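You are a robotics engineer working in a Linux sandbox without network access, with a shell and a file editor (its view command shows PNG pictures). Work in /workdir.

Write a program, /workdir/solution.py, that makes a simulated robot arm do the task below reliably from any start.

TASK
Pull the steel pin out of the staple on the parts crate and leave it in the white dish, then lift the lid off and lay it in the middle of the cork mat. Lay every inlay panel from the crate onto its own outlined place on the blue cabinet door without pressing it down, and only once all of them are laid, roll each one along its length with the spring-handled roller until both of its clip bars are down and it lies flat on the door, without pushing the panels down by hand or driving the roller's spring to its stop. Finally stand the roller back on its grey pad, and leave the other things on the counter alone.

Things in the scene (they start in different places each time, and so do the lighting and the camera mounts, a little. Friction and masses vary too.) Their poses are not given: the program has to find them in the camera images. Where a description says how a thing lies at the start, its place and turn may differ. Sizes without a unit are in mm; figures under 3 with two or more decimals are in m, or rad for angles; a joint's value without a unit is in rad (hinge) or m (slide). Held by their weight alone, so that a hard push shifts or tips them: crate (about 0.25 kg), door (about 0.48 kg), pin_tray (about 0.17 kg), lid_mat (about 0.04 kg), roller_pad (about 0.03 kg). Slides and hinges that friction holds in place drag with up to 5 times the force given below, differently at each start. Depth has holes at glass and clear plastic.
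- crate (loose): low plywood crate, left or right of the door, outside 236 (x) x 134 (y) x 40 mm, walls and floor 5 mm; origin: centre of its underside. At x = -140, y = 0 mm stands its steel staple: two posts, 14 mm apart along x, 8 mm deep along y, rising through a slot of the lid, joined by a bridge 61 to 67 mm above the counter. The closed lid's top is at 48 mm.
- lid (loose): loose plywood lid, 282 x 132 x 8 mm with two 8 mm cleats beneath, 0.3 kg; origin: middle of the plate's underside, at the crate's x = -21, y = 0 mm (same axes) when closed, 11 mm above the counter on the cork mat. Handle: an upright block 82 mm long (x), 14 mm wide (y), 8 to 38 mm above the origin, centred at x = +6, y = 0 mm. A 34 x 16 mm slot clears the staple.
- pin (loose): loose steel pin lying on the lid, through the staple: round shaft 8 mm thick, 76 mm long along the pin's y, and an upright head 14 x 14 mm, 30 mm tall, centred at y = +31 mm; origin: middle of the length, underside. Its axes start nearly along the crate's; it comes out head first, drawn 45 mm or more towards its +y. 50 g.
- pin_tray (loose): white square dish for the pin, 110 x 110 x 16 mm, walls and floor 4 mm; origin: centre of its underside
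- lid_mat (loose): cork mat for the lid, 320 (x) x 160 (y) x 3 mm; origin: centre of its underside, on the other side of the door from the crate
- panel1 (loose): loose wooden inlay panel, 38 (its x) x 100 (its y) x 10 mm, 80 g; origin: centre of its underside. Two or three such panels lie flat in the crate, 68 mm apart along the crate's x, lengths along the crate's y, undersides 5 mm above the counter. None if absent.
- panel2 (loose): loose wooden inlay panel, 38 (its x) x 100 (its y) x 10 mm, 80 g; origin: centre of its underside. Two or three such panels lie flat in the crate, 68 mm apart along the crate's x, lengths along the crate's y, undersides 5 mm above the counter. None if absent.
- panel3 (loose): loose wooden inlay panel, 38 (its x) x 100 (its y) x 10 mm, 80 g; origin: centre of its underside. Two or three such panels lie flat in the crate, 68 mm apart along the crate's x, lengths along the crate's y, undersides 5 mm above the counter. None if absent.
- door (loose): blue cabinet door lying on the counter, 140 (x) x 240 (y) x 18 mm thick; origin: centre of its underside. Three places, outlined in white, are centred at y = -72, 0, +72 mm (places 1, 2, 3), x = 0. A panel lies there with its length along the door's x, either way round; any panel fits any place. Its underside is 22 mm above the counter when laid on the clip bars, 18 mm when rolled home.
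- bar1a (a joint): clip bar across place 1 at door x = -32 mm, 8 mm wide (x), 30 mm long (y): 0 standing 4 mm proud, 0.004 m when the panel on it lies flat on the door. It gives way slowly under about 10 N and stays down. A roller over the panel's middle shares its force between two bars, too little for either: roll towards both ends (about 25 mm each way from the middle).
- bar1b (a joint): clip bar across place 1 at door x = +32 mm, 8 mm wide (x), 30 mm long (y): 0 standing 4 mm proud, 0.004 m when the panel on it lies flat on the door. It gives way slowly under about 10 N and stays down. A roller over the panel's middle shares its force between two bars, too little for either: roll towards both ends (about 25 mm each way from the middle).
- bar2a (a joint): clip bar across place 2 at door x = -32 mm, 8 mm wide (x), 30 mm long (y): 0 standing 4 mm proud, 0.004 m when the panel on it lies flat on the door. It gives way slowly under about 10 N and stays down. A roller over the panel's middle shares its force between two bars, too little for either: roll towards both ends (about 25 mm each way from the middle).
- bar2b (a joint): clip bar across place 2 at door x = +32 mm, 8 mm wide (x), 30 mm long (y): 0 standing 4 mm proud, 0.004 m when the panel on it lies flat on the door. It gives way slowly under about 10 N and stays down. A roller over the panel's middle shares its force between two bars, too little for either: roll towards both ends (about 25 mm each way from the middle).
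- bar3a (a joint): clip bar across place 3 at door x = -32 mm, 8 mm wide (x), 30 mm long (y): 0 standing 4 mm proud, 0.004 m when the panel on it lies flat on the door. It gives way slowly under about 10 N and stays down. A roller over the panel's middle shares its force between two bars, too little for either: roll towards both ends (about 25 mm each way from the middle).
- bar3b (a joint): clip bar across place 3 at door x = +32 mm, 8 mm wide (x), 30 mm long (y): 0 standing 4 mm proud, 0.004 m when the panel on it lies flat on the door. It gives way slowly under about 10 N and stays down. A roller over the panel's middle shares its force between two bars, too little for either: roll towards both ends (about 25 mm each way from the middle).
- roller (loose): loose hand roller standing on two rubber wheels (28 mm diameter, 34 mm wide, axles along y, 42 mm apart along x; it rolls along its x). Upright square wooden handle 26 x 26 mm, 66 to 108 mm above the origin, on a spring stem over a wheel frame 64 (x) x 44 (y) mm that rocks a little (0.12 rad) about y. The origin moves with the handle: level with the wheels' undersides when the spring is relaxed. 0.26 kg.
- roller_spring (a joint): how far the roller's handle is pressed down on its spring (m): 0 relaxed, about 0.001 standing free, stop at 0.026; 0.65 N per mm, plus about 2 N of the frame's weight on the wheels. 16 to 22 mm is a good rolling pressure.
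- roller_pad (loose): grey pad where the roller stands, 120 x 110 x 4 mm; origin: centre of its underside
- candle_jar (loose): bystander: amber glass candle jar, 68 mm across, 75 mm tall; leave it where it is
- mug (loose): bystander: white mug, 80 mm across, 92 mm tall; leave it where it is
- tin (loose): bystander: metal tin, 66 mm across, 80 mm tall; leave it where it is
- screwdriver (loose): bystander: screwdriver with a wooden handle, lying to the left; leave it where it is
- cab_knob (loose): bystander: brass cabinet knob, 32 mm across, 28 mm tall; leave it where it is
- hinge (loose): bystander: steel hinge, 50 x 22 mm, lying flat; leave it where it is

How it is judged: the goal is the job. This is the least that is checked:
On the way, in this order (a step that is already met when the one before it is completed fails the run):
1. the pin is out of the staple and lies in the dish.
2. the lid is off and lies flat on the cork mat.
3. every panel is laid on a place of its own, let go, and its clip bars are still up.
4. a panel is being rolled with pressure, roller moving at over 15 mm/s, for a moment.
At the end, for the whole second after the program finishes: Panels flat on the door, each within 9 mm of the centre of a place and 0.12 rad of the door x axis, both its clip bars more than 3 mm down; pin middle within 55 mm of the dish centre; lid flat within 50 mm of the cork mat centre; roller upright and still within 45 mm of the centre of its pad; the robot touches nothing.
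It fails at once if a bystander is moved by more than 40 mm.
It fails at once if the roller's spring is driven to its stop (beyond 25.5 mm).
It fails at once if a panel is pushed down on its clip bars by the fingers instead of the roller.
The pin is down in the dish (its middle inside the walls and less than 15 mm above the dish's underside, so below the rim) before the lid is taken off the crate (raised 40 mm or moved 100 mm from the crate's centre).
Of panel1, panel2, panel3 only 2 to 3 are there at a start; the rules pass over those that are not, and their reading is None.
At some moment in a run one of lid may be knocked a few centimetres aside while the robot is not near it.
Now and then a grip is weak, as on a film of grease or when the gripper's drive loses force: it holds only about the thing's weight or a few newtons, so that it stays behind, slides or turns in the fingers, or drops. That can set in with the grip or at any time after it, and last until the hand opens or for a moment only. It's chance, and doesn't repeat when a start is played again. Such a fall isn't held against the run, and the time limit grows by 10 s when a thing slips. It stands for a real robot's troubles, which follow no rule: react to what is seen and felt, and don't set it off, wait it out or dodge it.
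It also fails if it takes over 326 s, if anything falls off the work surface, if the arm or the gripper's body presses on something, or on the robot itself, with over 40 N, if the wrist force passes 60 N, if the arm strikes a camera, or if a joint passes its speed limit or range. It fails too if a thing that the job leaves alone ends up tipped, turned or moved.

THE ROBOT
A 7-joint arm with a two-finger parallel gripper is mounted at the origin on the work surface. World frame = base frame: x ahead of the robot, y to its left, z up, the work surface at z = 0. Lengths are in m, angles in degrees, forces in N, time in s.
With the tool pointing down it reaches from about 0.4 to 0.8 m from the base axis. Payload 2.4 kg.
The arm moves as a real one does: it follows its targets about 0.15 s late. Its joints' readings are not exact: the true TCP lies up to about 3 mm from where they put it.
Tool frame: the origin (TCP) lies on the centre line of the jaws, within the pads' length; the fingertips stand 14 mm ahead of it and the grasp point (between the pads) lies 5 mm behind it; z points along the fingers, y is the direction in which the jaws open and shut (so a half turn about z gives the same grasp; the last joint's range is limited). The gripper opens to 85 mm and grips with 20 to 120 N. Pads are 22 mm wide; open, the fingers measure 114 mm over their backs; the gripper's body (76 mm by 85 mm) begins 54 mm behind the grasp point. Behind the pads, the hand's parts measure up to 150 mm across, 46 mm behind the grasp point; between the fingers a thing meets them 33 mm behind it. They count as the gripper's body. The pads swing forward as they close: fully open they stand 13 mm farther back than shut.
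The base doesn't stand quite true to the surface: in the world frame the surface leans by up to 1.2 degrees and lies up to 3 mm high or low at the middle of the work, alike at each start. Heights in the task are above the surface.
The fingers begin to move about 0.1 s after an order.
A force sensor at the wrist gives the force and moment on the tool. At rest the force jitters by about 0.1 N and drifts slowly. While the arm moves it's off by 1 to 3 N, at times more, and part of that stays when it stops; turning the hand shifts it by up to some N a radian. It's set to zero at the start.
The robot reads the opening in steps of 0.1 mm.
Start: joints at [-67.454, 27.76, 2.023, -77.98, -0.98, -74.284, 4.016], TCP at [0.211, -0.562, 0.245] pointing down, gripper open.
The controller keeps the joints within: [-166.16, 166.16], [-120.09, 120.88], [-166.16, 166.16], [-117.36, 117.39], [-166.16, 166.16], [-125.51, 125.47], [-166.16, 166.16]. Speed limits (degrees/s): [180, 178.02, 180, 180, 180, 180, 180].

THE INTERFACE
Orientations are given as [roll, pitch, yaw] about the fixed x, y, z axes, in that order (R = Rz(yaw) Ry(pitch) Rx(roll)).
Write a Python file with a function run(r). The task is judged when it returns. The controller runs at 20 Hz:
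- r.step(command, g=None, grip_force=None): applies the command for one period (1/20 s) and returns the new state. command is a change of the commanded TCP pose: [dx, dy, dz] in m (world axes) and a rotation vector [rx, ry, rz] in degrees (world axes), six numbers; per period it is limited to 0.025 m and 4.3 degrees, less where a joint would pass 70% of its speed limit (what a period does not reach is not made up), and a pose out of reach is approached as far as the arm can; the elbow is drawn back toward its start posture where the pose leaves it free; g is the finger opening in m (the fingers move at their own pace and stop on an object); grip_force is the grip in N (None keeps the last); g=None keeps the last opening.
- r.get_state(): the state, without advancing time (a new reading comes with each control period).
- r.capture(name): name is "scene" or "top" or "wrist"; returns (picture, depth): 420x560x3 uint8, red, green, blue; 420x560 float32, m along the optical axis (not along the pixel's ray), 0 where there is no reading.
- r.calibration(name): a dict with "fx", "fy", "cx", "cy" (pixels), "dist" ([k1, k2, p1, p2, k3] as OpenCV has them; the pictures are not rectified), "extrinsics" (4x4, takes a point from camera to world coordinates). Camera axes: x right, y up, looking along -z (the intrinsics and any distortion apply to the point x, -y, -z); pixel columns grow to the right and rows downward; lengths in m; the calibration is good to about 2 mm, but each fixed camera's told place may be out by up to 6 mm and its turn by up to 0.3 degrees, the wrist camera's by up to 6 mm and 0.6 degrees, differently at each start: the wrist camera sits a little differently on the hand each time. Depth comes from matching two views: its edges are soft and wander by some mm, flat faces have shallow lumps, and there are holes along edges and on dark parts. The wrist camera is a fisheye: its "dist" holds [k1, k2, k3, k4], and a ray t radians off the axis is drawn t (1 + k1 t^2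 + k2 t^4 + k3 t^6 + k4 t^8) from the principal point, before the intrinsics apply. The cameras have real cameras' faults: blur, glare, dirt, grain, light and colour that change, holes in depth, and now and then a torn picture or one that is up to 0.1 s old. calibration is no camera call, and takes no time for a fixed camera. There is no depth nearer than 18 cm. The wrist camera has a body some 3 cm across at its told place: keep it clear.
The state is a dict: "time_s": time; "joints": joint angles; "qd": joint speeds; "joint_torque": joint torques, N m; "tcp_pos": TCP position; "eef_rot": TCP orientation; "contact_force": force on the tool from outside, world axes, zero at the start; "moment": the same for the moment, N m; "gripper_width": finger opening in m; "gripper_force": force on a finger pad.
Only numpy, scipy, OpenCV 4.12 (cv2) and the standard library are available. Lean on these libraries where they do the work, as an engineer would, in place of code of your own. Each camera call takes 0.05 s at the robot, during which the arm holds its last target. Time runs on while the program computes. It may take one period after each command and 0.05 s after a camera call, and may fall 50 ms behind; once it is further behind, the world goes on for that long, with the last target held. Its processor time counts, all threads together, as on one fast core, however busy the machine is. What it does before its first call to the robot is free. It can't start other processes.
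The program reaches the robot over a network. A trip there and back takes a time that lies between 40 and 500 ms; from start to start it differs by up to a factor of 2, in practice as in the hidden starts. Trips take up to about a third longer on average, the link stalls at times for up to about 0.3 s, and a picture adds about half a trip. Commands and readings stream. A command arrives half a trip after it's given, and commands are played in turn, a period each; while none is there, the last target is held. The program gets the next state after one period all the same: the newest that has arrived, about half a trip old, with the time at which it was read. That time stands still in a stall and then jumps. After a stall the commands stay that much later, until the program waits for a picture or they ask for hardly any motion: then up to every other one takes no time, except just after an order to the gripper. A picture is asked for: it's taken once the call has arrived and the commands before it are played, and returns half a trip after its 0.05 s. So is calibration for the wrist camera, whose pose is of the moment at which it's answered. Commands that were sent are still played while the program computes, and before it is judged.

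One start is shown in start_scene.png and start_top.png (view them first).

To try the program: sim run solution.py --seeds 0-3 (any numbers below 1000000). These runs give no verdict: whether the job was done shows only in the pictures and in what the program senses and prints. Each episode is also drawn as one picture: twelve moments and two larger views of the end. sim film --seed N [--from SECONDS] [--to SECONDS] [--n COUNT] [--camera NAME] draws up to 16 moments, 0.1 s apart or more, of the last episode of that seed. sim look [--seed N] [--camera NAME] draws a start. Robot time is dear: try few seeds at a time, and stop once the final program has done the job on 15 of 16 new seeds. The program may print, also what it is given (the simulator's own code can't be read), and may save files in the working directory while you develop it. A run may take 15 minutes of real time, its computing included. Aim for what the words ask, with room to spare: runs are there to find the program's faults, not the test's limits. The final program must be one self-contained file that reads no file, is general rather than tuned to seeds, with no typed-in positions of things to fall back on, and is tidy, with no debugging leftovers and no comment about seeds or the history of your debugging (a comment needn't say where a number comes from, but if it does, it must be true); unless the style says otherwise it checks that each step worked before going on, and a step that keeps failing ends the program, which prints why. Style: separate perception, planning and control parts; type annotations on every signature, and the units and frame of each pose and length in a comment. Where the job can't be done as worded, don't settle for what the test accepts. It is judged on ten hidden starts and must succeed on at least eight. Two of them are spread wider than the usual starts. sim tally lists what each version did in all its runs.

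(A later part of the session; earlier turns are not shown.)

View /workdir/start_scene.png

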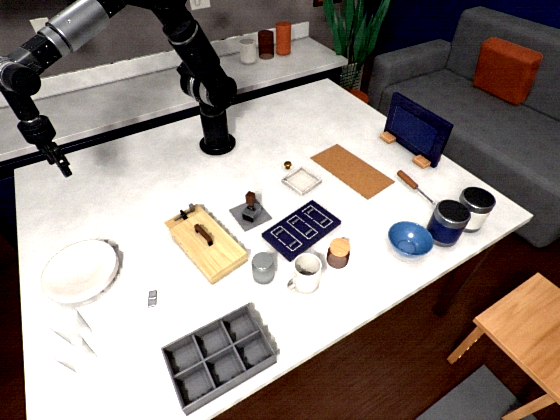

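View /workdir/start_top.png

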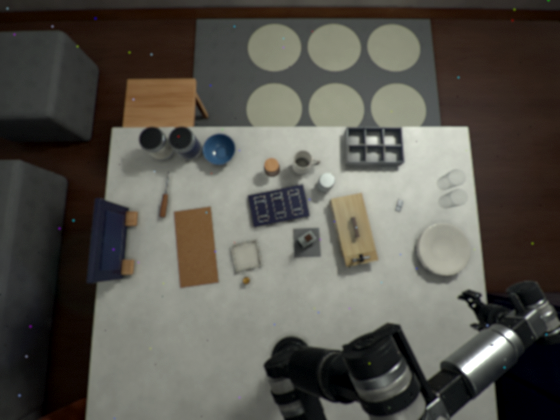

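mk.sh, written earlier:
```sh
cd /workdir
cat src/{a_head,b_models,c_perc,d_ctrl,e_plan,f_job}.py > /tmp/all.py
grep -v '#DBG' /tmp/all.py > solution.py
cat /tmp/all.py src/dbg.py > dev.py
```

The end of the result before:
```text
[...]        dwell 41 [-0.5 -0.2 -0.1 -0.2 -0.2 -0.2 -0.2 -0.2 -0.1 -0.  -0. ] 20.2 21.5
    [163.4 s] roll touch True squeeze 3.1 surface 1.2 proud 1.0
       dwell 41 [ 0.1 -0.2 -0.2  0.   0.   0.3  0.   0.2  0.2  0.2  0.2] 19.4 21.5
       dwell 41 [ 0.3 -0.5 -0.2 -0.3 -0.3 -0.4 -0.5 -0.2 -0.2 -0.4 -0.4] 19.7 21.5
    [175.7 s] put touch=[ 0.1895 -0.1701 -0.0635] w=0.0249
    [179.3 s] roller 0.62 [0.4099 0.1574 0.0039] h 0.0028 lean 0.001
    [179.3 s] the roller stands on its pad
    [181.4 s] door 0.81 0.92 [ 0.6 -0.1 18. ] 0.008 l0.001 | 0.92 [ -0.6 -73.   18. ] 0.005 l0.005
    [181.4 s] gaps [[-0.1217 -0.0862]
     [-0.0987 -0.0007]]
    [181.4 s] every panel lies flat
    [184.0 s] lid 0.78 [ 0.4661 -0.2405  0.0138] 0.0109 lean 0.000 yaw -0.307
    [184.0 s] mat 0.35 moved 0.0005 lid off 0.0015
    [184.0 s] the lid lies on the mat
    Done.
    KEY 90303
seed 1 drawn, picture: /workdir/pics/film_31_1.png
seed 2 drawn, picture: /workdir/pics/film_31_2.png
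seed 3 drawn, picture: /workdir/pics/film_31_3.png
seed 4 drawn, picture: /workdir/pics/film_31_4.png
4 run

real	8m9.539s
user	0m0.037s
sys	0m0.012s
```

```bash
cd /workdir; python3 tl.py 18854 85.2 92 2 | cut -c1-90; echo;  python3 tl.py 18854 116 118 1; cat > v.py <<'E'
from dl import *
R,V=load('18854')
ids=[i for i,v in enumerate(R['views']) if v['t']>39][:1]+[i for i,v in enumerate(R['views']) if v['t']>79][:2]
sheet([R['views'][i]['im'][...,::-1] for i in ids]+[hm(V[i],.045) for i in ids],'a.png')
E
python3 v.py
```

View /workdir/a.png

```text
85.33 [ 477.  -317.6   23.2] [ 0.  -0.2  0.1] w51.5 gf0 [0. 0. 0.] qd1.4 
85.44 [ 477.2 -317.6   23.5] [-3.5  4.9 17.6] w36.7 gf40 [0. 0. 0.] qd2.3 
85.53 [ 477.3 -317.7   23.6] [ 0.7 -0.1  2.5] w36.7 gf40 [0. 0. 0.] qd1.2 
85.64 [ 477.3 -317.7   23.6] [0.6 0.1 3.3] w36.7 gf41 [0. 0. 0.] qd1.4 
85.72 [ 477.3 -317.7   23.6] [0.4 0.3 4. ] w36.7 gf41 [0.   0.   2.02] qd1.3 
85.84 [ 477.2 -317.7   23.6] [-0.   0.2 -1.2] w36.7 gf40 [0.   0.   6.06] qd1.4 
85.94 [ 476.3 -317.1   26.5] [-0.1 -0.1 -1.6] w36.7 gf40 [0.   0.   8.08] qd8.8 
86.03 [ 475.  -316.5   35.5] [-0.8  0.2 -2.2] w36.7 gf40 [0.   0.   6.06] qd14.7 
86.13 [ 476.1 -317.2   51.3] [-0.4 -0.2 -1.2] w36.7 gf40 [0.   0.   2.02] qd15.4 
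86.24 [ 477.7 -318.1   66. ] [-0.1  0.  -0.2] w36.7 gf40 [ 1.19  3.95 -0.05] qd9.3 
86.33 [ 478.2 -317.3   71.3] [-0.2 -0.6 -0.8] w36.7 gf40 [ 2.37  7.9  -0.1 ] qd4.9 
86.42 [ 479.4 -313.4   72.3] [ 0.2 -1.1 -0.7] w36.7 gf40 [ 3.56 11.85 -0.15] qd12.4 
86.42 [ 479.4 -313.4   72.3] [ 0.2 -1.1 -0.7] w36.7 gf40 [ 3.56 11.85 -0.15] qd12.4 
86.64 [ 487.9 -280.2   70.9] [ 0.4  0.1 -1.2] w36.7 gf40 [ 3.57 11.85 -0.15] qd15.6 
86.73 [ 491.6 -269.3   71.1] [-0.3 -1.  -0.2] w36.7 gf40 [ 3.57 11.85 -0.15] qd24.4 
86.83 [ 497.5 -249.1   70.7] [ 1.  -0.1 -1.7] w36.7 gf40 [ 3.57 11.85 -0.15] qd29.1 
86.92 [ 504.2 -227.4   70.5] [-0.8 -0.8 -1.1] w36.7 gf40 [ 3.57 11.85 -0.15] qd30.8 
87.04 [ 512.6 -199.7   70.2] [-0.4 -0.1 -1.3] w36.7 gf40 [ 3.57 11.85 -0.15] qd31.0 
87.13 [ 519.2 -178.    70. ] [-0.8 -0.2 -0.8] w36.7 gf40 [ 3.57 11.85 -0.15] qd31.2 
87.23 [ 526.4 -154.3   69.7] [ 0.  -0.1 -0.2] w36.7 gf40 [ 3.58 11.85 -0.15] qd31.4 
87.33 [ 533.9 -130.7   69.4] [-1.3  1.1 -1.9] w36.7 gf40 [ 3.58 11.85 -0.15] qd31.5 
87.44 [ 541.7 -105.    69.3] [ 0.1 -0.6 -1.2] w37.6 gf14 [ 3.58 11.86 -0.15] qd32.1 
87.53 [547.3 -83.2  69.2] [-1.8 -0.5 -1. ] w37.7 gf7 [ 3.58 11.86 -0.15] qd32.2 
87.62 [553.9 -61.5  69.1] [-0.8 -0.2  0.4] w35.7 gf40 [ 2.98  9.88 -0.12] qd32.7 
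87.62 [553.9 -61.5  69.1] [-0.8 -0.2  0.4] w35.7 gf40 [ 1.79  5.93 -0.07] qd32.7 
87.83 [568.8 -12.5  68.5] [-0.1  1.3 -1.7] w35.7 gf40 [ 0.6   1.98 -0.02] qd27.3 
87.94 [574.1   6.2  68.1] [-1.3  0.1 -1.5] w35.7 gf40 [ 0.  -0.  -3.5] qd21.5 
88.04 [577.6  18.1  67.9] [-0.9  1.  -0.9] w35.7 gf40 [ 0.  -0.  -3.5] qd15.3 
88.14 [579.8  25.2  67.1] [-0.8  0.8 -1. ] w35.7 gf40 [ 0.  -0.  -3.5] qd7.1 
88.54 [580.1  25.6  46.5] [-0.7  0.1 -1.2] w35.7 gf40 [0. 0. 0.] qd1.6 
88.64 [580.3  26.   46.3] [-0.7 -0.1 -1. ] w35.7 gf40 [0. 0. 0.] qd1.5 
88.75 [580.3  26.1  46.5] [-0.8 -0.2 -0.8] w35.7 gf40 [0. 0. 0.] qd4.3 
88.85 [580.6  25.9  46.6] [-0.7 -0.1 -1.1] w35.7 gf40 [0. 0. 0.] qd4.9 
88.94 [580.6  25.9  46.6] [-0.7  0.  -1.1] w35.7 gf40 [-0.    0.   -0.17] qd4.8 
89.05 [580.6  26.1  46.4] [-0.8 -0.  -1. ] w35.7 gf40 [-0.    0.   -0.17] qd4.4 
89.14 [580.6  26.1  46.2] [-0.9  0.1 -1.2] w35.7 gf40 [-0.    0.   -0.17] qd4.4 
89.25 [580.6  26.1  45.8] [-0.9  0.  -1.2] w35.7 gf40 [-0.    0.   -0.17] qd4.3 
89.35 [580.6  26.1  45.5] [-0.9 -0.1 -1. ] w35.7 gf40 [-0.    0.   -0.17] qd4.0 
89.45 [580.6  26.1  45.2] [-1.  0. -1.] w35.7 gf40 [-0.    0.   -0.17] qd4.0 
89.55 [580.6  26.1  44.8] [-0.8 -0.1 -1. ] w35.7 gf40 [-0.    0.   -0.17] qd3.9 
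89.65 [580.6  26.1  44.5] [-0.8 -0.2 -1. ] w35.7 gf40 [-0.    0.   -0.17] qd3.7 
89.75 [580.6  26.1  44.2] [-0.9 -0.  -1.1] w35.7 gf40 [-0.    0.   -0.17] qd3.6 
89.85 [580.6  26.1  43.8] [-1.   0.1 -0.9] w35.7 gf40 [-0.    0.   -0.17] qd3.3 
89.94 [580.6  26.1  43.5] [-0.8  0.  -0.9] w35.7 gf40 [-0.    0.   -0.17] qd3.3 
90.05 [580.6  26.1  43.2] [-1.   0.2 -1. ] w35.7 gf40 [-0.    0.   -0.17] qd3.2 
90.15 [580.6  26.1  42.8] [-0.9  0.1 -1.1] w35.7 gf40 [-0.    0.   -0.17] qd3.0 
90.25 [580.6  26.1  42.5] [-1.   0.1 -0.9] w35.7 gf40 [-0.    0.   -0.17] qd2.8 
90.35 [580.6  26.1  42.2] [-1.   0.  -0.8] w35.7 gf40 [-0.    0.   -0.17] qd2.9 
90.40 [580.6  26.1  42. ] [-1.   0.1 -0.8] w35.7 gf40 [-0.    0.   -0.17] qd2.7 
90.55 [580.6  26.1  41.9] [-2.   0.5  3.2] w35.7 gf41 [0.21 0.11 0.65] qd1.7 
90.76 [580.9  26.1  41.8] [-1.8  0.1  3.4] w35.7 gf41 [0. 0. 0.] qd1.7 
90.84 [580.9  26.1  41.8] [-2.1  0.1  4. ] w35.7 gf41 [0. 0. 0.] qd1.9 
90.96 [581.   26.1  41.8] [-2.2 -0.1  4.5] w35.7 gf41 [0. 0. 0.] qd2.2 
91.06 [581.   26.1  41.8] [-2.4 -0.1  4.8] w35.7 gf41 [0. 0. 0.] qd2.3 0.052
91.19 [580.9  26.2  41.7] [-1.  -0.1  0.2] w40.4 gf0 [0. 0. 0.] qd1.4 
91.30 [580.9  26.4  41.6] [-0.9 -0.1 -0. ] w51.9 gf0 [0. 0. 0.] qd1.6 
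91.38 [581.   26.4  41.7] [-0.8 -0.1  0. ] w51.9 gf0 [0. 0. 0.] qd1.9 
91.47 [581.   26.3  41.9] [-0.9 -0.1 -0. ] w51.9 gf0 [0. 0. 0.] qd1.9 
91.47 [581.   26.3  41.9] [-0.9 -0.1 -0. ] w51.9 gf0 [0. 0. 0.] qd1.9 
91.70 [580.9  26.2  42. ] [-0.9 -0.3 -0.2] w51.9 gf0 [0. 0. 0.] qd0.6 
91.80 [580.8  26.3  42. ] [-0.6 -0.  -0.2] w51.9 gf0 [0.05 0.03 3.5 ] qd0.5 
91.89 [580.8  26.3  42.1] [-0.9 -0.1 -0.2] w51.9 gf0 [0.11 0.05 7.  ] qd1.3 
92.00 [580.8  26.2  42.1] [-0.8 -0.2 -0.4] w51.9 gf0 [0.08 0.04 5.25] qd1.6 

116.01 [ 407.7 -315.9   23.7] [ 1.5 -0.4 -0.2] w51.9 gf0 [0. 0. 0.] qd0.8 
116.07 [ 407.7 -315.9   23.8] [ 1.5 -0.4 -0.2] w51.9 gf0 [0. 0. 0.] qd0.8 
116.12 [ 407.6 -315.9   23.9] [ 1.4 -0.3 -0.3] w51.9 gf0 [0. 0. 0.] qd0.8 
116.16 [ 407.6 -316.    24. ] [ 1.3 -0.4 -0.2] w51.9 gf0 [0. 0. 0.] qd0.9 
116.21 [ 407.6 -316.    24.1] [ 1.2 -0.3 -0.1] w51.9 gf0 [0. 0. 0.] qd1.0 
116.27 [ 407.6 -316.    24.2] [ 1.2 -0.4 -0.2] w51.9 gf0 [0. 0. 0.] qd0.9 0.0
116.38 [ 407.6 -316.    24.2] [ 0.5  0.  -0.1] w51.5 gf0 [0. 0. 0.] qd1.1 
116.42 [ 407.5 -316.    24.2] [ 0.3 -0.1 -0.3] w46.2 gf0 [0. 0. 0.] qd0.7 
116.47 [ 407.4 -316.1   24.2] [-0.3  0.2  1.4] w38.8 gf1 [0. 0. 0.] qd3.0 
116.52 [ 407.6 -316.2   24.5] [ 0.9 -0.1  1. ] w36.7 gf40 [0. 0. 0.] qd0.8 
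116.58 [ 407.6 -316.2   24.5] [ 0.3 -0.1  2.6] w36.7 gf40 [0. 0. 0.] qd1.0 
116.62 [ 407.6 -316.2   24.5] [-0.6  0.6  3.6] w36.7 gf41 [0. 0. 0.] qd0.9 
116.67 [ 407.6 -316.2   24.5] [-0.1  0.1  3.2] w36.7 gf41 [0. 0. 0.] qd1.0 
116.72 [ 407.6 -316.2   24.5] [ 0.4 -0.6 -0.7] w36.9 gf34 [0. 0. 0.] qd1.1 
116.77 [ 407.6 -316.1   24.3] [ 0.3 -0.3 -0.3] w37.7 gf6 [0.   0.   1.79] qd1.0 
116.82 [ 407.6 -316.    24.2] [ 0.4 -0.3  0.2] w37.9 gf4 [0.   0.   3.59] qd1.0 
116.88 [ 407.7 -316.    24.3] [-0.3 -0.1 -0.9] w37.9 gf4 [0.   0.   5.38] qd1.1 
116.92 [ 407.7 -316.    25.3] [ 0.9 -0.4 -0.7] w37.9 gf4 [0.   0.   7.18] qd4.1 
116.97 [ 407.2 -315.7   26.9] [ 0.5 -0.2 -1. ] w37.9 gf3 [0.   0.   8.97] qd7.9 
117.02 [ 406.4 -315.2   30.4] [ 0.3  0.3 -0.8] w37.9 gf2 [ 0.    0.   10.76] qd11.9 
117.08 [ 406.1 -314.8   36.8] [-0.2 -0.3 -1.1] w31.5 gf0 [ 0.    0.   10.76] qd16.6 
117.12 [ 406.5 -314.8   44.5] [ 0.6 -0.4 -1.6] w23.7 gf0 [0. 0. 0.] qd20.1 0.052
117.23 [ 408.  -315.8   63.9] [ 0.4 -0.8  0.8] w8.0 gf0 [0. 0. 0.] qd13.4 
117.28 [ 408.7 -316.4   68.8] [ 0.5 -0.5  0.8] w13.5 gf0 [0. 0. 0.] qd8.3 
117.33 [ 408.7 -316.7   72.1] [ 0.5 -0.5  0.4] w22.1 gf0 [0. 0. 0.] qd4.3 
117.38 [ 408.3 -316.5   72.7] [ 0.6 -0.1  0.2] w28.3 gf0 [0. 0. 0.] qd2.7 
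117.42 [ 407.8 -316.3   72.7] [ 0.2  0.1 -0.2] w35.8 gf0 [0. 0. 0.] qd1.4 
117.48 [ 407.5 -316.3   72.8] [ 0.4 -0.1 -0.3] w44.5 gf0 [0. 0. 0.] qd0.8 
117.53 [ 407.3 -316.4   72.8] [ 0.3 -0.1 -0.1] w51.2 gf0 [0. 0. 0.] qd0.7 
117.58 [ 407.4 -316.3   72.8] [ 0.4 -0.1 -0.2] w51.9 gf0 [0. 0. 0.] qd1.2 
117.62 [ 407.5 -316.2   72.7] [ 0.5 -0.1 -0.2] w51.9 gf0 [0. 0. 0.] qd1.3 
117.67 [ 407.7 -316.    72.6] [ 0.4 -0.2 -0.1] w51.9 gf0 [0. 0. 0.] qd1.5 
117.72 [ 407.9 -315.9   72.5] [ 0.4  0.  -0.2] w51.9 gf0 [0. 0. 0.] qd1.5 0.085
117.77 [ 408.  -315.9   72.5] [ 0.3 -0.2 -0.1] w51.9 gf0 [0.  0.  1.5] qd1.1 
117.83 [ 408.1 -316.    72.4] [ 0.3 -0.3 -0.3] w51.9 gf0 [0.   0.   2.99] qd1.0 
117.87 [ 408.1 -316.1   72.5] [ 0.4 -0.2 -0.2] w55.5 gf0 [0.   0.   4.49] qd1.1 
117.92 [ 407.8 -315.9   73.3] [ 0.4 -0.3 -0.7] w63.8 gf0 [0.   0.   4.49] qd3.6 
117.96 [ 407.4 -315.7   74.2] [ 0.5 -0.2 -0.6] w68.5 gf0 [0.   0.   4.49] qd5.5 
117.96 [ 407.4 -315.7   74.2] [ 0.5 -0.2 -0.6] w68.5 gf0 [0.   0.   4.49] qd5.5 
117.96 [ 407.4 -315.7   74.2] [ 0.5 -0.2 -0.6] w68.5 gf0 [0.   0.   4.49] qd5.5
```

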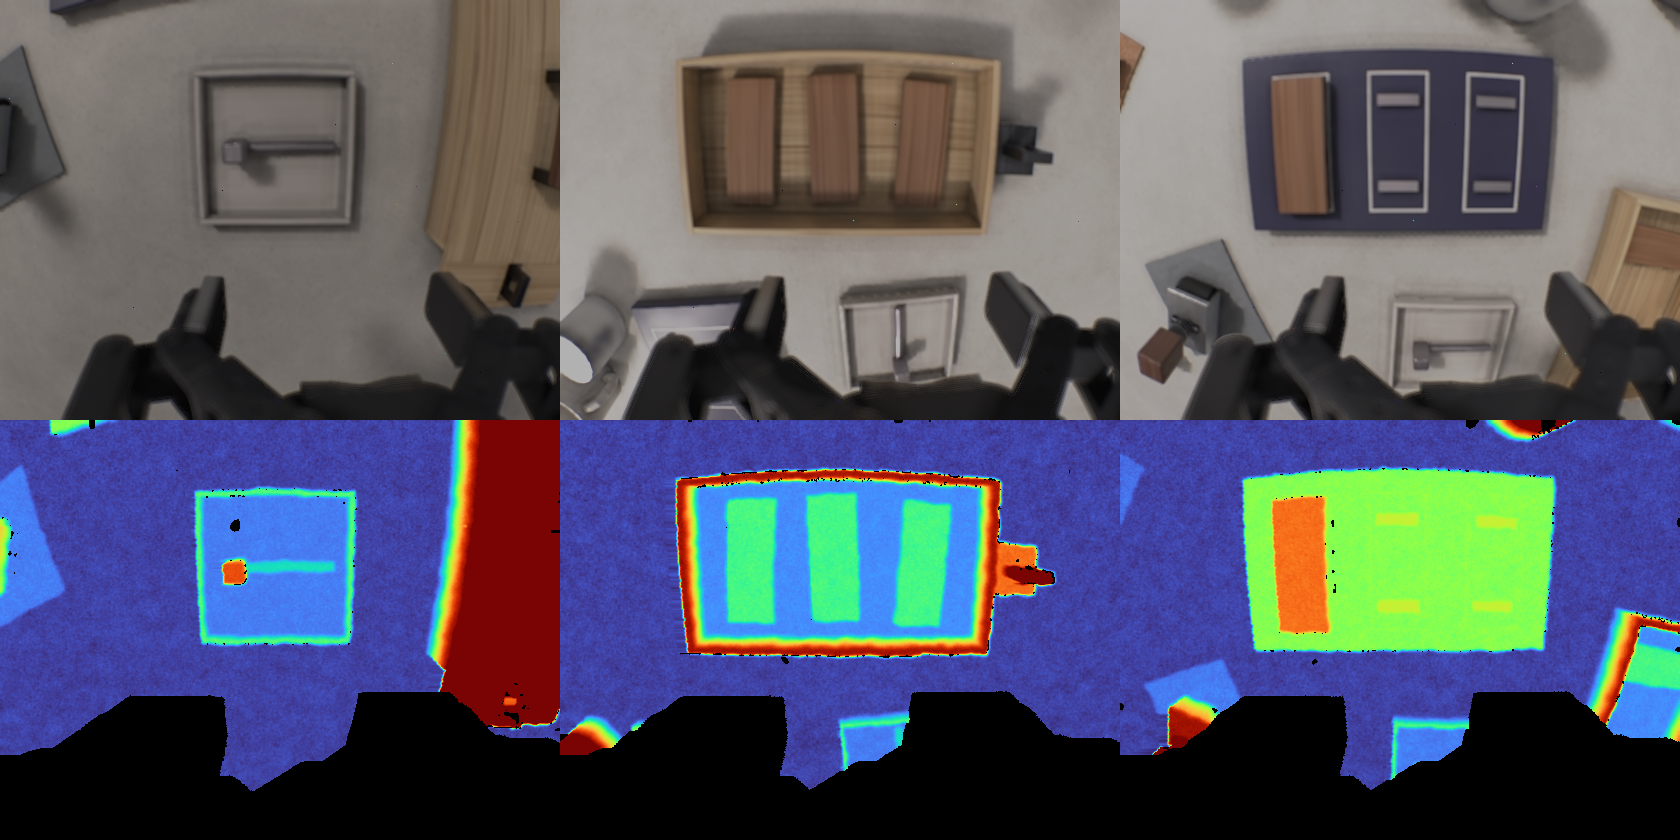

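```bash
cd /workdir; cat > src/probe3.py <<'E'
def run(r):
    arm=Arm(r);r.calibration('top')
    b=-1.2
    for z,yaw in((.03,0),(.08,1.57)):
      for rr in(.42,.40,.38,.36,.33):
        g=pose(rr*np.cos(b),rr*np.sin(b),z,b+yaw);arm.move(g);arm.settle();h=arm.hand();arm.target=h
        print(rr,z,(h-g)[:3,3]*1000,lean(h,g),arm.state['joints'])
E
cat src/{a_head,b_models,c_perc,d_ctrl,probe3}.py > dev.py; sim run dev.py --seeds 0
```

```text
seed 0: ran (12.67 s)
  peaks (forces smoothed over 0.04 s; joint_speed as a share of its limit): {'wrist_N': 1.0, 'joint_speed': 0.66}
  printed:
    0.42 0.03 [ 0.32571934 -0.85087862  1.40967057] 0.0030899963954526257 [ -54.48592339   26.27221502  -11.56179916 -116.84491957    8.4124663
      -37.46796516   -2.76530424]
    0.4 0.03 [ 0.29785291  0.38150138 -0.54848397] 0.0007193461266166293 [ -44.61719642   28.62042286  -23.16265105 -117.12096939   17.94259538
      -37.6480394   -10.85950628]
    0.38 0.03 [-0.04817351  0.02784821  0.03429342] 0.0005181059549421343 [ -34.5779806    32.49096353  -35.73597842 -117.19868651   29.672047
      -39.37325718  -20.80512045]
    0.36 0.03 [-0.1846858   0.10187317  0.0383206 ] 0.00039105968488049886 [ -24.39543982   40.10703149  -50.20036277 -117.26744493   45.25858802
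      -44.21054262  -34.00143641]
    0.33 0.03 [-1.53574917 -2.76411141 -0.2725137 ] 0.014414669605755744 [ -15.97096309   77.49496525  -83.26218223 -117.30783145   81.12701875
      -78.90459193  -61.85789804]
    0.42 0.08 [-0.44037331 -0.60498236 -0.00786227] 0.003864508796618567 [ -20.05315693   57.01018281  -70.71561787 -104.25450583   59.98020923
      -66.0659273  -133.29025128]
    0.4 0.08 [-0.35810383  0.46458548 -0.34952185] 0.0010883862862154728 [ -18.82638349   52.01691256  -67.73332135 -107.57853117   55.69220937
      -61.95049065 -130.94330295]
    0.38 0.08 [-0.16366701  0.08246596  0.03248546] 0.0004875182076040867 [ -16.99002371   50.34094156  -68.15000548 -110.49749815   55.13053835
      -60.55594781 -131.25963804]
    0.36 0.08 [ 0.1834     -0.105295    0.05211167] 0.0008540279136984674 [ -14.89134958   49.44727389  -69.32285106 -113.35032994   55.44630197
      -59.725187   -132.06673442]
    0.33 0.08 [ 0.17512958 -0.03524741  0.01011402] 0.000543456397782532 [ -11.39808771   52.97501603  -74.75947587 -117.16539777   60.30358893
      -62.51187278 -137.20688444]
seed 0 drawn, picture: /workdir/pics/film_32_0.png
1 run
```

```bash
cd /workdir; cat > ed.py <<'E'
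def sub(p,a,b):
    s=open(p).read();assert s.count(a)==1,(p,a,s.count(a));open(p,'w').write(s.replace(a,b))
def span(p,a,b,new):
    s=open(p).read();i=s.index(a);j=s.index(b,i);open(p,'w').write(s[:i]+new+s[j:])
m='src/b_models.py';pc='src/c_perc.py';c='src/d_ctrl.py';pl='src/e_plan.py';j='src/f_job.py'
E
python3 - <<'E'
from ed import *
sub(c,"FAST, CARRY, NEAR = 0.35, 0.25, 0.08        # m/s: empty, loaded, and close to things","FAST, NEAR = 0.35, 0.08                     # m/s: with an empty hand, and close to things")
sub(pl,'''still be held
''','''still be held
    speed: float                            # m/s at which it is carried
''')
span(pl,"PIN_GRASP = Grasp","def strain",'''PIN_GRASP = Grasp(pose(0, PIN_HEAD_Y, 0.008, np.pi / 2),
                  width=0.014, opening=0.032, force=40.0, radius=0.070, slack=0.018, speed=0.25)
LID_GRASP = Grasp(pose(0.003, 0, 0.012),
                  width=0.014, opening=0.040, force=50.0, radius=0.160, slack=0.024, speed=0.25)
PANEL_GRASP = Grasp(pose(0, 0, 0.001, np.pi / 2),
                    width=PANEL_WIDTH, opening=0.052, force=40.0, radius=0.055, slack=0.007, speed=0.20)
ROLLER_GRASP = Grasp(pose(0, 0, 0.073, np.pi / 2),
                     width=0.026, opening=0.050, force=100.0, radius=0.040, slack=0.008, speed=0.12)


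def pin_grasps(shape: Shape) -> list[Grasp]:
    """Grasps on the pin, upright or on its side, in order of preference: by the head, then by the shaft."""
    by_shaft = [replace(PIN_GRASP, hand=pose(0, along, 0.001, np.pi / 2), width=0.008, opening=0.022, slack=0.005)
                for along in (0.008, -0.015)]
    if shape is PIN:
        return [PIN_GRASP, replace(PIN_GRASP, hand=pose(0, PIN_HEAD_Y, 0.012), slack=0.014), *by_shaft]
    head = pose(*shape[0].centre, 0.002, np.pi / 2)
    return [replace(PIN_GRASP, hand=head, width=0.030, opening=0.044, slack=0.009), *by_shaft]


def panel_grasps() -> list[Grasp]:
    """Grasps across a panel in order of preference, from its middle outwards."""
    return [replace(PANEL_GRASP, hand=pose(y=along) @ PANEL_GRASP.hand, opening=opening, radius=0.055 + abs(along))
            for along in (0.0, 0.012, -0.012, 0.024, -0.024) for opening in (0.052, 0.045)]


def clearest(view: View, thing: Pose, grasps: Sequence[Grasp]) -> Grasp:
    """The first of the grasps whose fingers and knuckles come down on nothing, or else on least."""
    points = view.sample(2)

    def hits(grasp: Grasp) -> int:
        local = into(thing @ grasp.hand, points)
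        x, y, z = np.abs(local[:, 0]), np.abs(local[:, 1]), local[:, 2]
        fingers = (z > 0.003) & (x < 0.013) & (y > grasp.width / 2 + 0.003) & (y < grasp.opening / 2 + 0.013)
        knuckles = (z > 0.045) & (x < 0.025) & (y < 0.055) | (z > 0.060) & (x < 0.045) & (y < 0.075)
        return max(8, int(np.sum(fingers | knuckles)))

    return min(grasps, key=hits)


''')
span(pl,"def clear_panel_grasp","def viewpoint","")
sub(pl,'''    hand[:2, 3] *= max''','''    hand[2, 3] = max(hand[2, 3], ROLLER_TOP + 0.025)
    hand[:2, 3] *= max''')
sub(j,"speed, (shape, grasp) = CARRY, self.held","shape, grasp = self.held\n            speed = grasp.speed")
span(j,"        corners = [raised","        for corner in",'''        radius = HAND_RADIUS if self.held is None else self.held[1].radius
        corners = [raised(end, max(0.0, height + radius * np.sin(lean(end, self.layout.counter)) - self.level(end)))
                   for end in (start, goal)]
''')
sub(j,"relative(hand, touch)[2, 3] > 0.003","relative(hand, touch)[2, 3] > 0.75 * grasp.slack")
sub(j,'''            arm.move(touch @ pose(z=0.002), NEAR)
''','''            arm.move(touch @ pose(z=0.0015), NEAR)
        if not blocked and shape is PANEL and self.level(thing) > DOOR_TOP:
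            arm.fingers(grasp.width + 0.002, 20.0)      # shutting from wide open drives the pads down on the bars
''')
# ---- pin
span(j,"    def find_lid(","    def find_staple",'''    def find_lid(self, spots: Sequence[Pose]) -> tuple[View, Pose]:
        """Update the lid's pose, looking for it around each of the spots in turn, at first closely and then
        from higher up. Returns a view from straight above it and the counter in that view."""
        queue = [(spots[0], 0.29), *((spot, 0.40) for spot in spots)]
        for _ in range(2 * len(queue)):
            if not queue:
                break
            spot, distance = queue.pop(0)
            view, counter = self.look(spot @ pose(yaw=np.pi / 2), max(self.level(spot), LID_CLOSED), distance)
            found = find_plates(view, LID, 0.45)
            if found:
                lid = self.layout.lid = max((align(view, LID, found[0].pose @ pose(yaw=turn)) for turn in (0, np.pi)),
                                            key=lambda match: match.score).pose
                self.say(f'lid {found[0].score:.2f} {lid[:3,3]} {relative(counter,lid)[2,3]:.4f} lean {lean(counter,lid):.3f} yaw {yaw_of(lid):.3f}') #DBG
                if distance < 0.3 and apart(lid, spot) < 0.07:
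                    return view, counter
                queue.insert(0, (lid, 0.29))
        raise StepFailed("the lid is nowhere to be seen")

''')
span(j,"    def find_pin(","    def draw_pin",'''    def find_pin(self, staple: Pose | None) -> tuple[View, Pose, Shape]:
        """A view of the pin, its pose and the way it lies: at the staple, if given, or wherever it fell."""
        for distance in (0.22, 0.25) if staple is not None else ():
            view, _ = self.look(staple @ pose(y=0.02, yaw=np.pi / 2), LID_CLOSED + LID[1].top, distance)
            plate = seat(view, LID[0], self.layout.lid) @ pose(z=LID_THICK)
            match = locate(view, PIN, onto(plate, staple @ pose(y=0.02)), 0.05, 0.8)
            self.say(f'pin {match.score:.2f} {relative(staple,match.pose)[:3,3]*1000} {yaw_of(relative(staple,match.pose)):.3f}') #DBG
            if match.score > 0.5:
                return view, match.pose, PIN
        beside_staple = self.layout.crate @ pose(STAPLE_X - CRATE_X, 0.08)
        for spot in (self.let_go, self.let_go @ pose(yaw=np.pi / 2), self.layout.dish, beside_staple, self.layout.door):
            view, counter = self.look(spot, 0.02, 0.29)
            match, shape = find_fallen_pin(view, counter, spot)
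            self.say(f'fallen pin {match.score:.2f} {match.pose[:3,3]} {shape is PIN}') #DBG
            if match.score > 0.42:
                level = float(relative(counter, match.pose)[2, 3])
                view, counter = self.look(match.pose @ pose(yaw=np.pi / 2), level + 0.03, 0.22)
                match = locate(view, shape, onto(counter, match.pose, level), 0.01, 0.3)
                if match.score > 0.42:
                    return view, match.pose, shape
        raise StepFailed("the pin is nowhere to be seen")

''')
span(j,"    def stow_pin(","    # ---- Lid",'''    def pin_in_dish(self) -> bool:
        """Update the dish's pose and say whether the pin lies in it."""
        view, self.layout.dish = self.sight("dish", DISH, easiest(self.layout.dish, 4), 0.25, np.pi / 2)
        return lies_in_dish(view, self.layout.dish)

    def stow_pin(self, closed: bool) -> None:
        """See to it that the pin lies in the dish; `closed` says that the lid is still on the crate."""
        layout = self.layout
        for attempt in range(TRIES + 1):
            if (attempt == 0 or apart(self.let_go, layout.dish) < 0.2) and self.pin_in_dish():
                return self.say("the pin lies in the dish")
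            if attempt == TRIES:
                raise StepFailed("the pin could not be brought to the dish")
            at_crate = attempt == 0 or apart(self.let_go, layout.crate @ pose(STAPLE_X - CRATE_X)) < 0.11
            staple = self.find_staple() if closed and at_crate else None
            view, pin, shape = self.find_pin(staple)
            grasp = clearest(view, pin, pin_grasps(shape))
            middle = pose(-shape[0].centre[0], -0.004)
            grasp, goal = plan_transfer(pin, grasp, layout.dish @ pose(z=DISH_FLOOR), 4)
            if self.take(shape, pin, grasp) and (staple is None or self.draw_pin(pin, staple)):
                self.put(goal @ middle, 1.5, 0.002)

''')
sub(j,"across: float = 0.0) -> Pose:","across: float = 0.0\n              ) -> tuple[View, Pose]:")
sub(j,"(rad). Returns its pose.","(rad). Returns the view and the thing's pose.")
sub(j,"""            if match.score > 0.45:
                return match.pose
""","""            if match.score > 0.4:
                return view, match.pose
""")
sub(j,'door, 0.27, 0.1))','door, 0.27, 0.1)[1])')
# ---- panels
span(j,"    def lay_panels(","    # ---- Roller",'''    def sort_panels(self, room: float) -> tuple[View, list[Pose], list[Pose]]:
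        """A view of the door, the panels within `room` (m) of a place, and the other panels near it."""
        view, panels = self.look_at_door()
        return (view, [panel for panel in panels if self.in_place(panel, room)],
                [panel for panel in panels if not self.in_place(panel, room)])

    def move_panel(self, view: View, panel: Pose, laid: Sequence[Pose]) -> None:
        """Take a panel that the view shows to a free place."""
        layout = self.layout
        if apart(panel, view.camera) > 0.11 or lean(panel, layout.counter) > 0.05:
            view, _ = self.look(panel @ pose(yaw=np.pi / 2), self.level(panel), 0.27)
            panel = align(view, PANEL, seat(view, PANEL[0], panel)).pose
        free = [place for place in self.places() if all(apart(place, other) > 0.03 for other in laid)]
        if apart(panel, layout.door) < 0.14:
            place = min(free, key=lambda place: apart(place, panel))
        else:
            place = max(free, key=lambda place: apart(place, layout.crate))
        grasp, goal = plan_transfer(panel, clearest(view, panel, panel_grasps()), place, 2)
        if self.take(PANEL, panel, grasp):
            self.put(goal, 1.5, 0.0009)

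    def lay_panels(self, count: int, laid: list[Pose]) -> list[Pose]:
        """Lay every panel, `count` of them at least, on a place of its own. Returns their poses there."""
        loose: list[Pose] = []
        for _ in range(len(PLACE_YS) + 2 * TRIES):
            for distance in (0.28, 0.32):
                if not loose and len(laid) < len(PLACE_YS):
                    view, loose = self.look_in_crate(distance)
                    count = min(len(PLACE_YS), max(count, len(laid) + len(loose)))
            if not loose and len(laid) >= count:
                self.say(f"all {count} panels are laid")
                return laid
            if not loose:
                view, loose = self.find_stray_panels()
            self.move_panel(view, max(loose, key=lambda panel: round(self.level(panel) / 0.005)), laid)
            view, laid, loose = self.sort_panels(0.0045)
        raise StepFailed("the panels could not all be laid")

''')
span(j,"    def find_stray_panel(","    def sort_panels",'''    def find_stray_panels(self) -> tuple[View, list[Pose]]:
        """Look for a fallen panel where the hand last let go, then between the crate and the door."""
        between = self.layout.door.copy()
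        between[:3, 3] = (self.layout.door[:3, 3] + self.layout.crate[:3, 3]) / 2
        for spot in (self.let_go, between, between @ pose(yaw=np.pi / 2), self.layout.door @ pose(yaw=np.pi / 2)):
            view, _ = self.look(spot, 0.02, 0.34)
            strays = [match.pose for match in find_plates(view, PANEL, 0.45) if not self.in_place(match.pose, 0.0075)]
            self.say(f'strays {[p[:3,3] for p in strays]}') #DBG
            if strays:
                return view, strays
        raise StepFailed("a panel is nowhere to be seen")

''')
sub(j,'''for end in (STROKE, -STROKE)) and press.roll_to(0.0):
                    arm.move(home @ pose(z=0.004), NEAR)''','''for end in (STROKE, -STROKE) * 2):
                    arm.move(home @ pose(0, press.along, 0.004), NEAR)''')
sub(j,'''with the held roller, staying at each for `dwell` (s) or more."""''','''with the held roller, staying at each for `dwell` (s) or more.
        Each end is visited twice: while the other is up, the panel's tip meets the door too early."""''')
sub(j,"self.roll(panel, 1.0 + attempt)","self.roll(panel, 0.6 + attempt)")
span(j,"    def proud_panels","    def roll_panels",'''    def proud_panels(self, count: int) -> list[Pose]:
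        """The panels that do not yet lie flat on the door; any that was pushed off its place is laid again."""
        for _ in range(TRIES):
            view, laid, loose = self.sort_panels(0.0075)
            if len(laid) >= count:
                gaps = [gap_under(view, self.layout.door, panel) for panel in laid]
                self.say(f'gaps {np.array(gaps).ravel()*1000}') #DBG
                return [panel for panel, gap in zip(laid, gaps) if max(gap) > 0.0006]
            self.say("a panel is no longer on its place")
            if not loose:
                view, loose = self.find_stray_panels()
            self.move_panel(view, loose[0], laid)
        raise StepFailed("a panel could not be brought back to its place")

''')
sub(j,'''    def lay_panels(self, count: int, laid: list[Pose]) -> list[Pose]:
        """Lay every panel, `count` of them at least, on a place of its own. Returns their poses there."""
''','''    def lay_panels(self) -> list[Pose]:
        """Lay every panel on a place of its own. Returns their poses there."""
        count = FEWEST_PANELS
        laid: list[Pose] = []
''')
sub(j,"TRIES = 4 ","FEWEST_PANELS = 2\nTRIES = 4 ")
span(j,"        self.layout.mat = self.sight","\n\ndef run",'''        _, self.layout.mat = self.sight("mat", MAT, self.layout.mat, 0.32, 0.6, np.pi / 2)
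        self.stow_pin(closed=True)
        self.lay_lid()
        self.roll_panels(self.lay_panels())
        self.stow_pin(closed=False)         # either may have been knocked since
        self.lay_lid()
''')
E
cat > src/inj.py <<'E'

# dev-only fault injection: open the fingers for a moment during a carry
_mv=Arm.move;_init=Job.__init__
def _i(self,r):
    _init(self,r);global JOB,RNG,LEFT;JOB=self;RNG=np.random.default_rng(int(r.key)+SALT);LEFT=dict(PLAN)
Job.__init__=_i
JOB=None
def _name():
    s=JOB.held[0];return 'lid' if s is LID else 'panel' if s is PANEL else 'roller' if s is ROLLER else 'pin'
_last=[0]
def _move(self,goal,speed=FAST,stop=None):
    if JOB and JOB.held and LEFT.get(_name(),0)>0 and apart(goal,self.target)>0.1 and stop is not None:
        n=_name();LEFT[n]-=1;d=apart(goal,self.target)*RNG.uniform(0.03,1.0);g=JOB.held[1];st=[0]
        def s2():
            if st[0]==0 and apart(goal,self.target)<d:
                print('INJECT',n,self.time(),self.target[:3,3]);st[0]=1;self.robot.next=(g.width+0.006,g.force)
            elif st[0]:
                st[0]+=1
                if st[0]==6:self.robot.next=(0.0,g.force)
            return stop()
        res=_mv(self,goal,speed,s2)
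        while 0<st[0]<6: self.step(self.target);s2()
        return res
    return _mv(self,goal,speed,stop)
Arm.move=_move
_st=_Spy.step
def _step(s,c,g=None,grip_force=None):
    if getattr(s,'next',None) and g is None: g,grip_force=s.next
    s.next=None
    return _st(s,c,g,grip_force)
_Spy.step=_step
_dw=Press.dwell
def _dwell(self,least):
    if LEFT.get('press',0)>0 and RNG.random()<0.3:
        LEFT['press']-=1;print('INJECT press');self.arm.preset(0.028);self.arm.hold(.3);self.arm.preset(0,100)
    return _dw(self,least)
Press.dwell=_dwell
if STOP:
    def _rp(self,p): raise StepFailed('dev stop')
    Job.roll_panels=_rp
E
bash mk.sh; (cat dev.py; echo "PLAN=dict(pin=1,panel=4);STOP=True;SALT=0"; cat src/inj.py) > injA.py;  (cat dev.py; echo "PLAN=dict(lid=1,roller=1,press=1);STOP=False;SALT=0"; cat src/inj.py) > injB.py
cat > flt.sh <<'E'
grep -v -e ' took w' -e 'sight ' -e 'staple 0' -e '   dwell' -e ' cal ' -e 'calibrated' -e 'printed' | cut -c1-210
E
time sim run injA.py --seeds 5-8 > o1.txt; bash flt.sh < o1.txt
```

```text
seed 5: ran (142.03 s, 6.01 s of it while the program computed)
  peaks (forces smoothed over 0.04 s; joint_speed as a share of its limit): {'wrist_N': 11.86, 'joint_speed': 0.42}
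    [ 15.7 s] touch 2.07 trip 0.095
    [ 23.7 s] lid 0.77 [ 0.4987 -0.3014  0.0426] 0.0398 lean 0.000 yaw -0.094
    [ 25.7 s] pin 0.73 [11.8412  3.7275 -0.1963] -0.011
    INJECT pin 34.4583 [ 0.4116 -0.0033  0.1442]
    [ 35.0 s] the load has slipped out of the fingers
    [ 37.9 s] the pin lies in the dish
    [ 40.4 s] lid 0.78 [ 0.5107 -0.3049  0.0423] 0.0398 lean 0.001 yaw -0.093
    [ 56.2 s] put touch=[ 0.3332  0.1937 -0.0567] w=0.0130
    [ 59.9 s] lid 0.87 [0.5264 0.4155 0.0081] 0.0109 lean 0.000 yaw 0.331
    [ 59.9 s] mat 0.36 moved 0.0004 lid off 0.0035
    [ 59.9 s] the lid lies on the mat
    [ 64.1 s] crate 0.62 0.91 [-69.1   2.1   4.9] l0.003 | 0.91 [68.  -2.7  4.9] l0.005
    [ 67.2 s] the fingers met something on the way down
    [ 70.7 s] door 0.93 
    [ 73.0 s] crate 0.61 0.90 [69.2 -2.4  4.9] l0.002 | 0.90 [-67.7   1.8   4.9] l0.002
    INJECT panel 78.975 [ 0.6066 -0.2181  0.0547]
    [ 79.5 s] the load has slipped out of the fingers
    [ 82.3 s] door 0.93 0.82 [ -37.2 -170.9   22.3] -1.208 l0.447
    [ 84.7 s] crate 0.60 0.91 [-68.    2.    4.9] l0.001
    INJECT panel 91.975 [0.6369 0.007  0.0795]
    [ 92.6 s] the load has slipped out of the fingers
    [ 95.3 s] door 0.86 0.87 [-6.6 55.8 21.4] -0.065 l0.162 | 0.83 [ -37.  -170.8   22.1] -1.212 l0.445
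    [107.4 s] put touch=[-0.2642  0.2973 -0.257 ] w=0.0373
    [110.3 s] door 0.86 0.91 [-0.2 71.1 21.7] -0.002 l0.003 | 0.83 [ -37.4 -170.6   22. ] -1.206 l0.448
    [112.7 s] crate 0.59 
    [113.9 s] crate 0.58 0.57 [75.6 99.5 24.4] l0.449
    INJECT panel 122.225 [ 0.6458 -0.0547  0.0549]
    [122.7 s] the load has slipped out of the fingers
    [125.2 s] door 0.79 0.91 [-0.  71.2 21.7] -0.002 l0.007 | 0.88 [-2.6 -8.2 21.7] -0.055 l0.005
    [134.0 s] put touch=[-0.1665  0.2626 -0.5443] w=0.0367
    [136.6 s] door 0.79 0.91 [ 0.1 71.1 21.7] -0.003 l0.007 | 0.89 [-0.  -0.4 21.8] -0.007 l0.001
    [139.0 s] crate 0.60 
    [140.3 s] crate 0.60 
    [140.3 s] all 2 panels are laid
    Stopped: dev stop.
    KEY 81048
seed 6: ran (171.98 s, 7.27 s of it while the program computed)
  peaks (forces smoothed over 0.04 s; joint_speed as a share of its limit): {'wrist_N': 13.67, 'joint_speed': 0.38}
    [ 17.1 s] touch -4.01 trip 0.161
    trim 22.5083 [-0.0019 -0.0014 -0.0012] 0.0031869667479749774 [  11.4088   16.7627    2.0443 -109.8236   -1.1119  -54.5513   46.4193]
    [ 25.9 s] lid 0.79 [0.5442 0.2591 0.0382] 0.0399 lean 0.000 yaw -0.057
    [ 27.6 s] pin 0.70 [ 1.2206  5.0546 -0.4319] -0.040
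    INJECT pin 35.6833 [0.4636 0.1995 0.11  ]
    [ 36.2 s] the load has slipped out of the fingers
    [ 41.7 s] fallen pin 0.51 [0.4712 0.1398 0.0001] False
    [ 51.3 s] put touch=[-0.1099  0.1496 -0.7408] w=0.0062
    [ 55.3 s] the pin lies in the dish
    [ 58.0 s] lid 0.77 [0.5442 0.2595 0.0381] 0.0399 lean 0.000 yaw -0.051
    [ 73.7 s] put touch=[-0.2564  0.0625  0.4996] w=0.0130
    [ 77.5 s] lid 0.78 [ 0.496  -0.4057  0.0143] 0.0109 lean 0.001 yaw -0.054
    [ 77.5 s] mat 0.34 moved 0.0005 lid off 0.0014
    [ 77.5 s] the lid lies on the mat
    [ 81.2 s] crate 0.67 0.91 [-69.1   1.2   5. ] l0.001 | 0.87 [-2.2 -5.1  4.9] l0.002
    [ 85.8 s] the load has slipped out of the fingers
    [ 89.0 s] door 0.94 
    [ 91.1 s] crate 0.67 0.91 [-69.2   1.3   5. ] l0.002 | 0.88 [-2.2 -5.2  4.9] l0.004
    INJECT panel 96.8083 [0.501  0.2481 0.0799]
    [ 97.4 s] the load has slipped out of the fingers
    [100.2 s] door 0.94 
    [102.5 s] crate 0.65 0.91 [-57.1 -15.7  22.7] l0.357 | 0.88 [-2.3 -5.1  5. ] l0.001
    INJECT panel 112.35 [ 0.6709 -0.1254  0.0535]
    [113.5 s] the load has slipped out of the fingers
    [116.1 s] door 0.88 0.91 [ -2.4 -68.   21.8] 0.013 l0.007
    [125.0 s] put touch=[-0.0532  0.1661 -0.5629] w=0.0367
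    [127.7 s] door 0.88 0.92 [  0.2 -71.   21.8] 0.000 l0.004
    [129.7 s] crate 0.66 0.87 [-2.2 -5.3  4.9] l0.002
    INJECT panel 134.5167 [0.572  0.2196 0.052 ]
    [135.2 s] the load has slipped out of the fingers
    [138.1 s] door 0.88 0.91 [  0.3 -71.2  21.8] 0.001 l0.005
    [140.2 s] crate 0.62 0.89 [ 14.2 -28.7  25.4] l0.408
    INJECT panel 147.6917 [0.5944 0.1684 0.0695]
    [148.2 s] the load has slipped out of the fingers
    [150.9 s] door 0.88 0.91 [  0.3 -71.2  21.8] 0.002 l0.006 | 0.86 [-41.5 199.2  -0. ] 0.862 l0.007
    [153.2 s] crate 0.65 0.81 [  35.5 -123.9   -0.1] l0.004
    [164.1 s] put touch=None w=0.0367
    [166.7 s] door 0.81 0.91 [ 0.5 -0.8 21.9] -0.001 l0.001 | 0.91 [  0.4 -71.   21.8] 0.002 l0.004
    [168.8 s] crate 0.67 
    [170.2 s] crate 0.65 
    [170.2 s] all 2 panels are laid
    Stopped: dev stop.
    KEY 50080
seed 7: ran (51.29 s, 4.11 s of it while the program computed)
  peaks (forces smoothed over 0.04 s; joint_speed as a share of its limit): {'wrist_N': 10.12, 'joint_speed': 0.42}
    [ 16.5 s] touch -0.96 trip 0.123
    [ 24.4 s] lid 0.77 [ 0.5212 -0.3213  0.0424] 0.0400 lean 0.000 yaw -0.112
    [ 26.5 s] pin 0.70 [ 2.5081  4.1727 -0.0071] 0.039
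    INJECT pin 33.9833 [ 0.4376 -0.1628  0.0825]
    [ 34.5 s] the load has slipped out of the fingers
    [ 40.0 s] fallen pin 0.00 [ 0.5861 -0.126   0.0042] False
    [ 42.7 s] fallen pin 0.43 [ 0.4062 -0.1213  0.0067] False
    [ 45.8 s] fallen pin 0.32 [ 0.5858 -0.1266  0.0041] False
    [ 47.4 s] fallen pin 0.35 [ 0.5261 -0.3251  0.0502] True
    [ 49.5 s] fallen pin 0.06 [ 0.6037  0.0312 -0.001 ] False
    Stopped: the pin is nowhere to be seen.
    KEY 53427
seed 8: ran (165.68 s, 5.71 s of it while the program computed)
  peaks (forces smoothed over 0.04 s; joint_speed as a share of its limit): {'wrist_N': 18.43, 'joint_speed': 0.41}
    [ 16.9 s] touch -1.84 trip 0.101
    [ 24.6 s] lid 0.87 [0.5335 0.3344 0.0373] 0.0399 lean 0.000 yaw 0.109
    [ 26.6 s] pin 0.69 [-0.9046  5.6126 -0.2454] -0.021
    INJECT pin 34.9417 [0.4248 0.1927 0.1416]
    [ 35.5 s] the load has slipped out of the fingers
    [ 37.2 s] fallen pin 0.76 [0.4071 0.1324 0.0047] True
    [ 51.0 s] put touch=[ 0.3377 -0.2912 -0.1514] w=0.0129
    [ 54.8 s] the pin lies in the dish
    [ 57.5 s] lid 0.89 [0.54   0.3445 0.0371] 0.0399 lean 0.000 yaw 0.103
    [ 73.7 s] put touch=[-0.4654 -0.2174  0.1034] w=0.0130
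    [ 77.5 s] lid 0.89 [ 0.4792 -0.2972  0.0135] 0.0109 lean 0.000 yaw 0.159
    [ 77.5 s] mat 0.35 moved 0.0001 lid off 0.0020
    [ 77.5 s] the lid lies on the mat
    [ 81.2 s] crate 0.64 0.92 [-68.1  -0.6   5. ] l0.005 | 0.91 [-3.3 -2.7  4.9] l0.001 | 0.91 [64.5 -2.4  4.8] l0.004
    INJECT panel 88.375 [ 0.6209 -0.0353  0.0801]
    [ 88.9 s] the load has slipped out of the fingers
    [ 91.7 s] door 0.86 0.91 [-22.2 -33.2  17.9] 0.078 l0.006
    [ 96.8 s] the load has slipped out of the fingers
    [ 99.2 s] door 0.86 0.91 [-22.1 -33.2  17.9] 0.081 l0.008
    [107.0 s] put touch=[-0.094  -0.0169  0.1477] w=0.0367
    [109.7 s] door 0.87 0.91 [ 0.  -0.6 21.9] -0.014 l0.002
    [112.2 s] crate 0.65 0.91 [-3.4 -2.4  4.9] l0.001 | 0.90 [64.4 -2.7  4.8] l0.001
    INJECT panel 118.3833 [0.5733 0.2416 0.0516]
    [119.1 s] the load has slipped out of the fingers
    [122.4 s] door 0.87 0.90 [-0.1 -0.8 21.9] -0.010 l0.003 | 0.77 [-116.7  215.4   -0.2] 1.179 l0.003
    [125.1 s] crate 0.66 0.90 [64.5 -2.5  4.8] l0.003 | 0.86 [   1.2 -128.3   -0.1] l0.005
    INJECT panel 131.2333 [0.6308 0.1281 0.0517]
    [132.0 s] the load has slipped out of the fingers
    [134.7 s] door 0.84 0.91 [-0.  -1.4 21.9] -0.011 l0.002 | 0.88 [-39.8 143.5  11.6] 0.751 l0.249 | 0.77 [-116.7  214.4   -0.1] 1.179 l0.004
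    INJECT panel 143.5333 [ 0.6406 -0.0844  0.0455]
    [144.1 s] the load has slipped out of the fingers
    [146.9 s] door 0.80 0.91 [ -1.8 -72.9  21.7] -0.009 l0.006 | 0.91 [-0.  -0.7 21.9] -0.010 l0.000 | 0.75 [-116.6  215.3   -0.1] 1.170 l0.004
    [149.7 s] crate 0.64 0.86 [   1.3 -128.3   -0.1] l0.002
    [161.2 s] put touch=None w=0.0367
    [164.0 s] door 0.72 0.91 [ 1.2 70.4 21.9] -0.004 l0.008 | 0.91 [ -1.9 -72.9  21.7] -0.004 l0.003 | 0.91 [-0.3 -0.9 21.9] -0.009 l0.006
    [164.0 s] all 3 panels are laid
    Stopped: dev stop.
    KEY 77348
seed 5 drawn, picture: /workdir/pics/film_36_5.png
seed 6 drawn, picture: /workdir/pics/film_36_6.png
seed 7 drawn, picture: /workdir/pics/film_36_7.png
seed 8 drawn, picture: /workdir/pics/film_36_8.png
4 run

real	6m32.793s
user	0m0.061s
sys	0m0.008s
```

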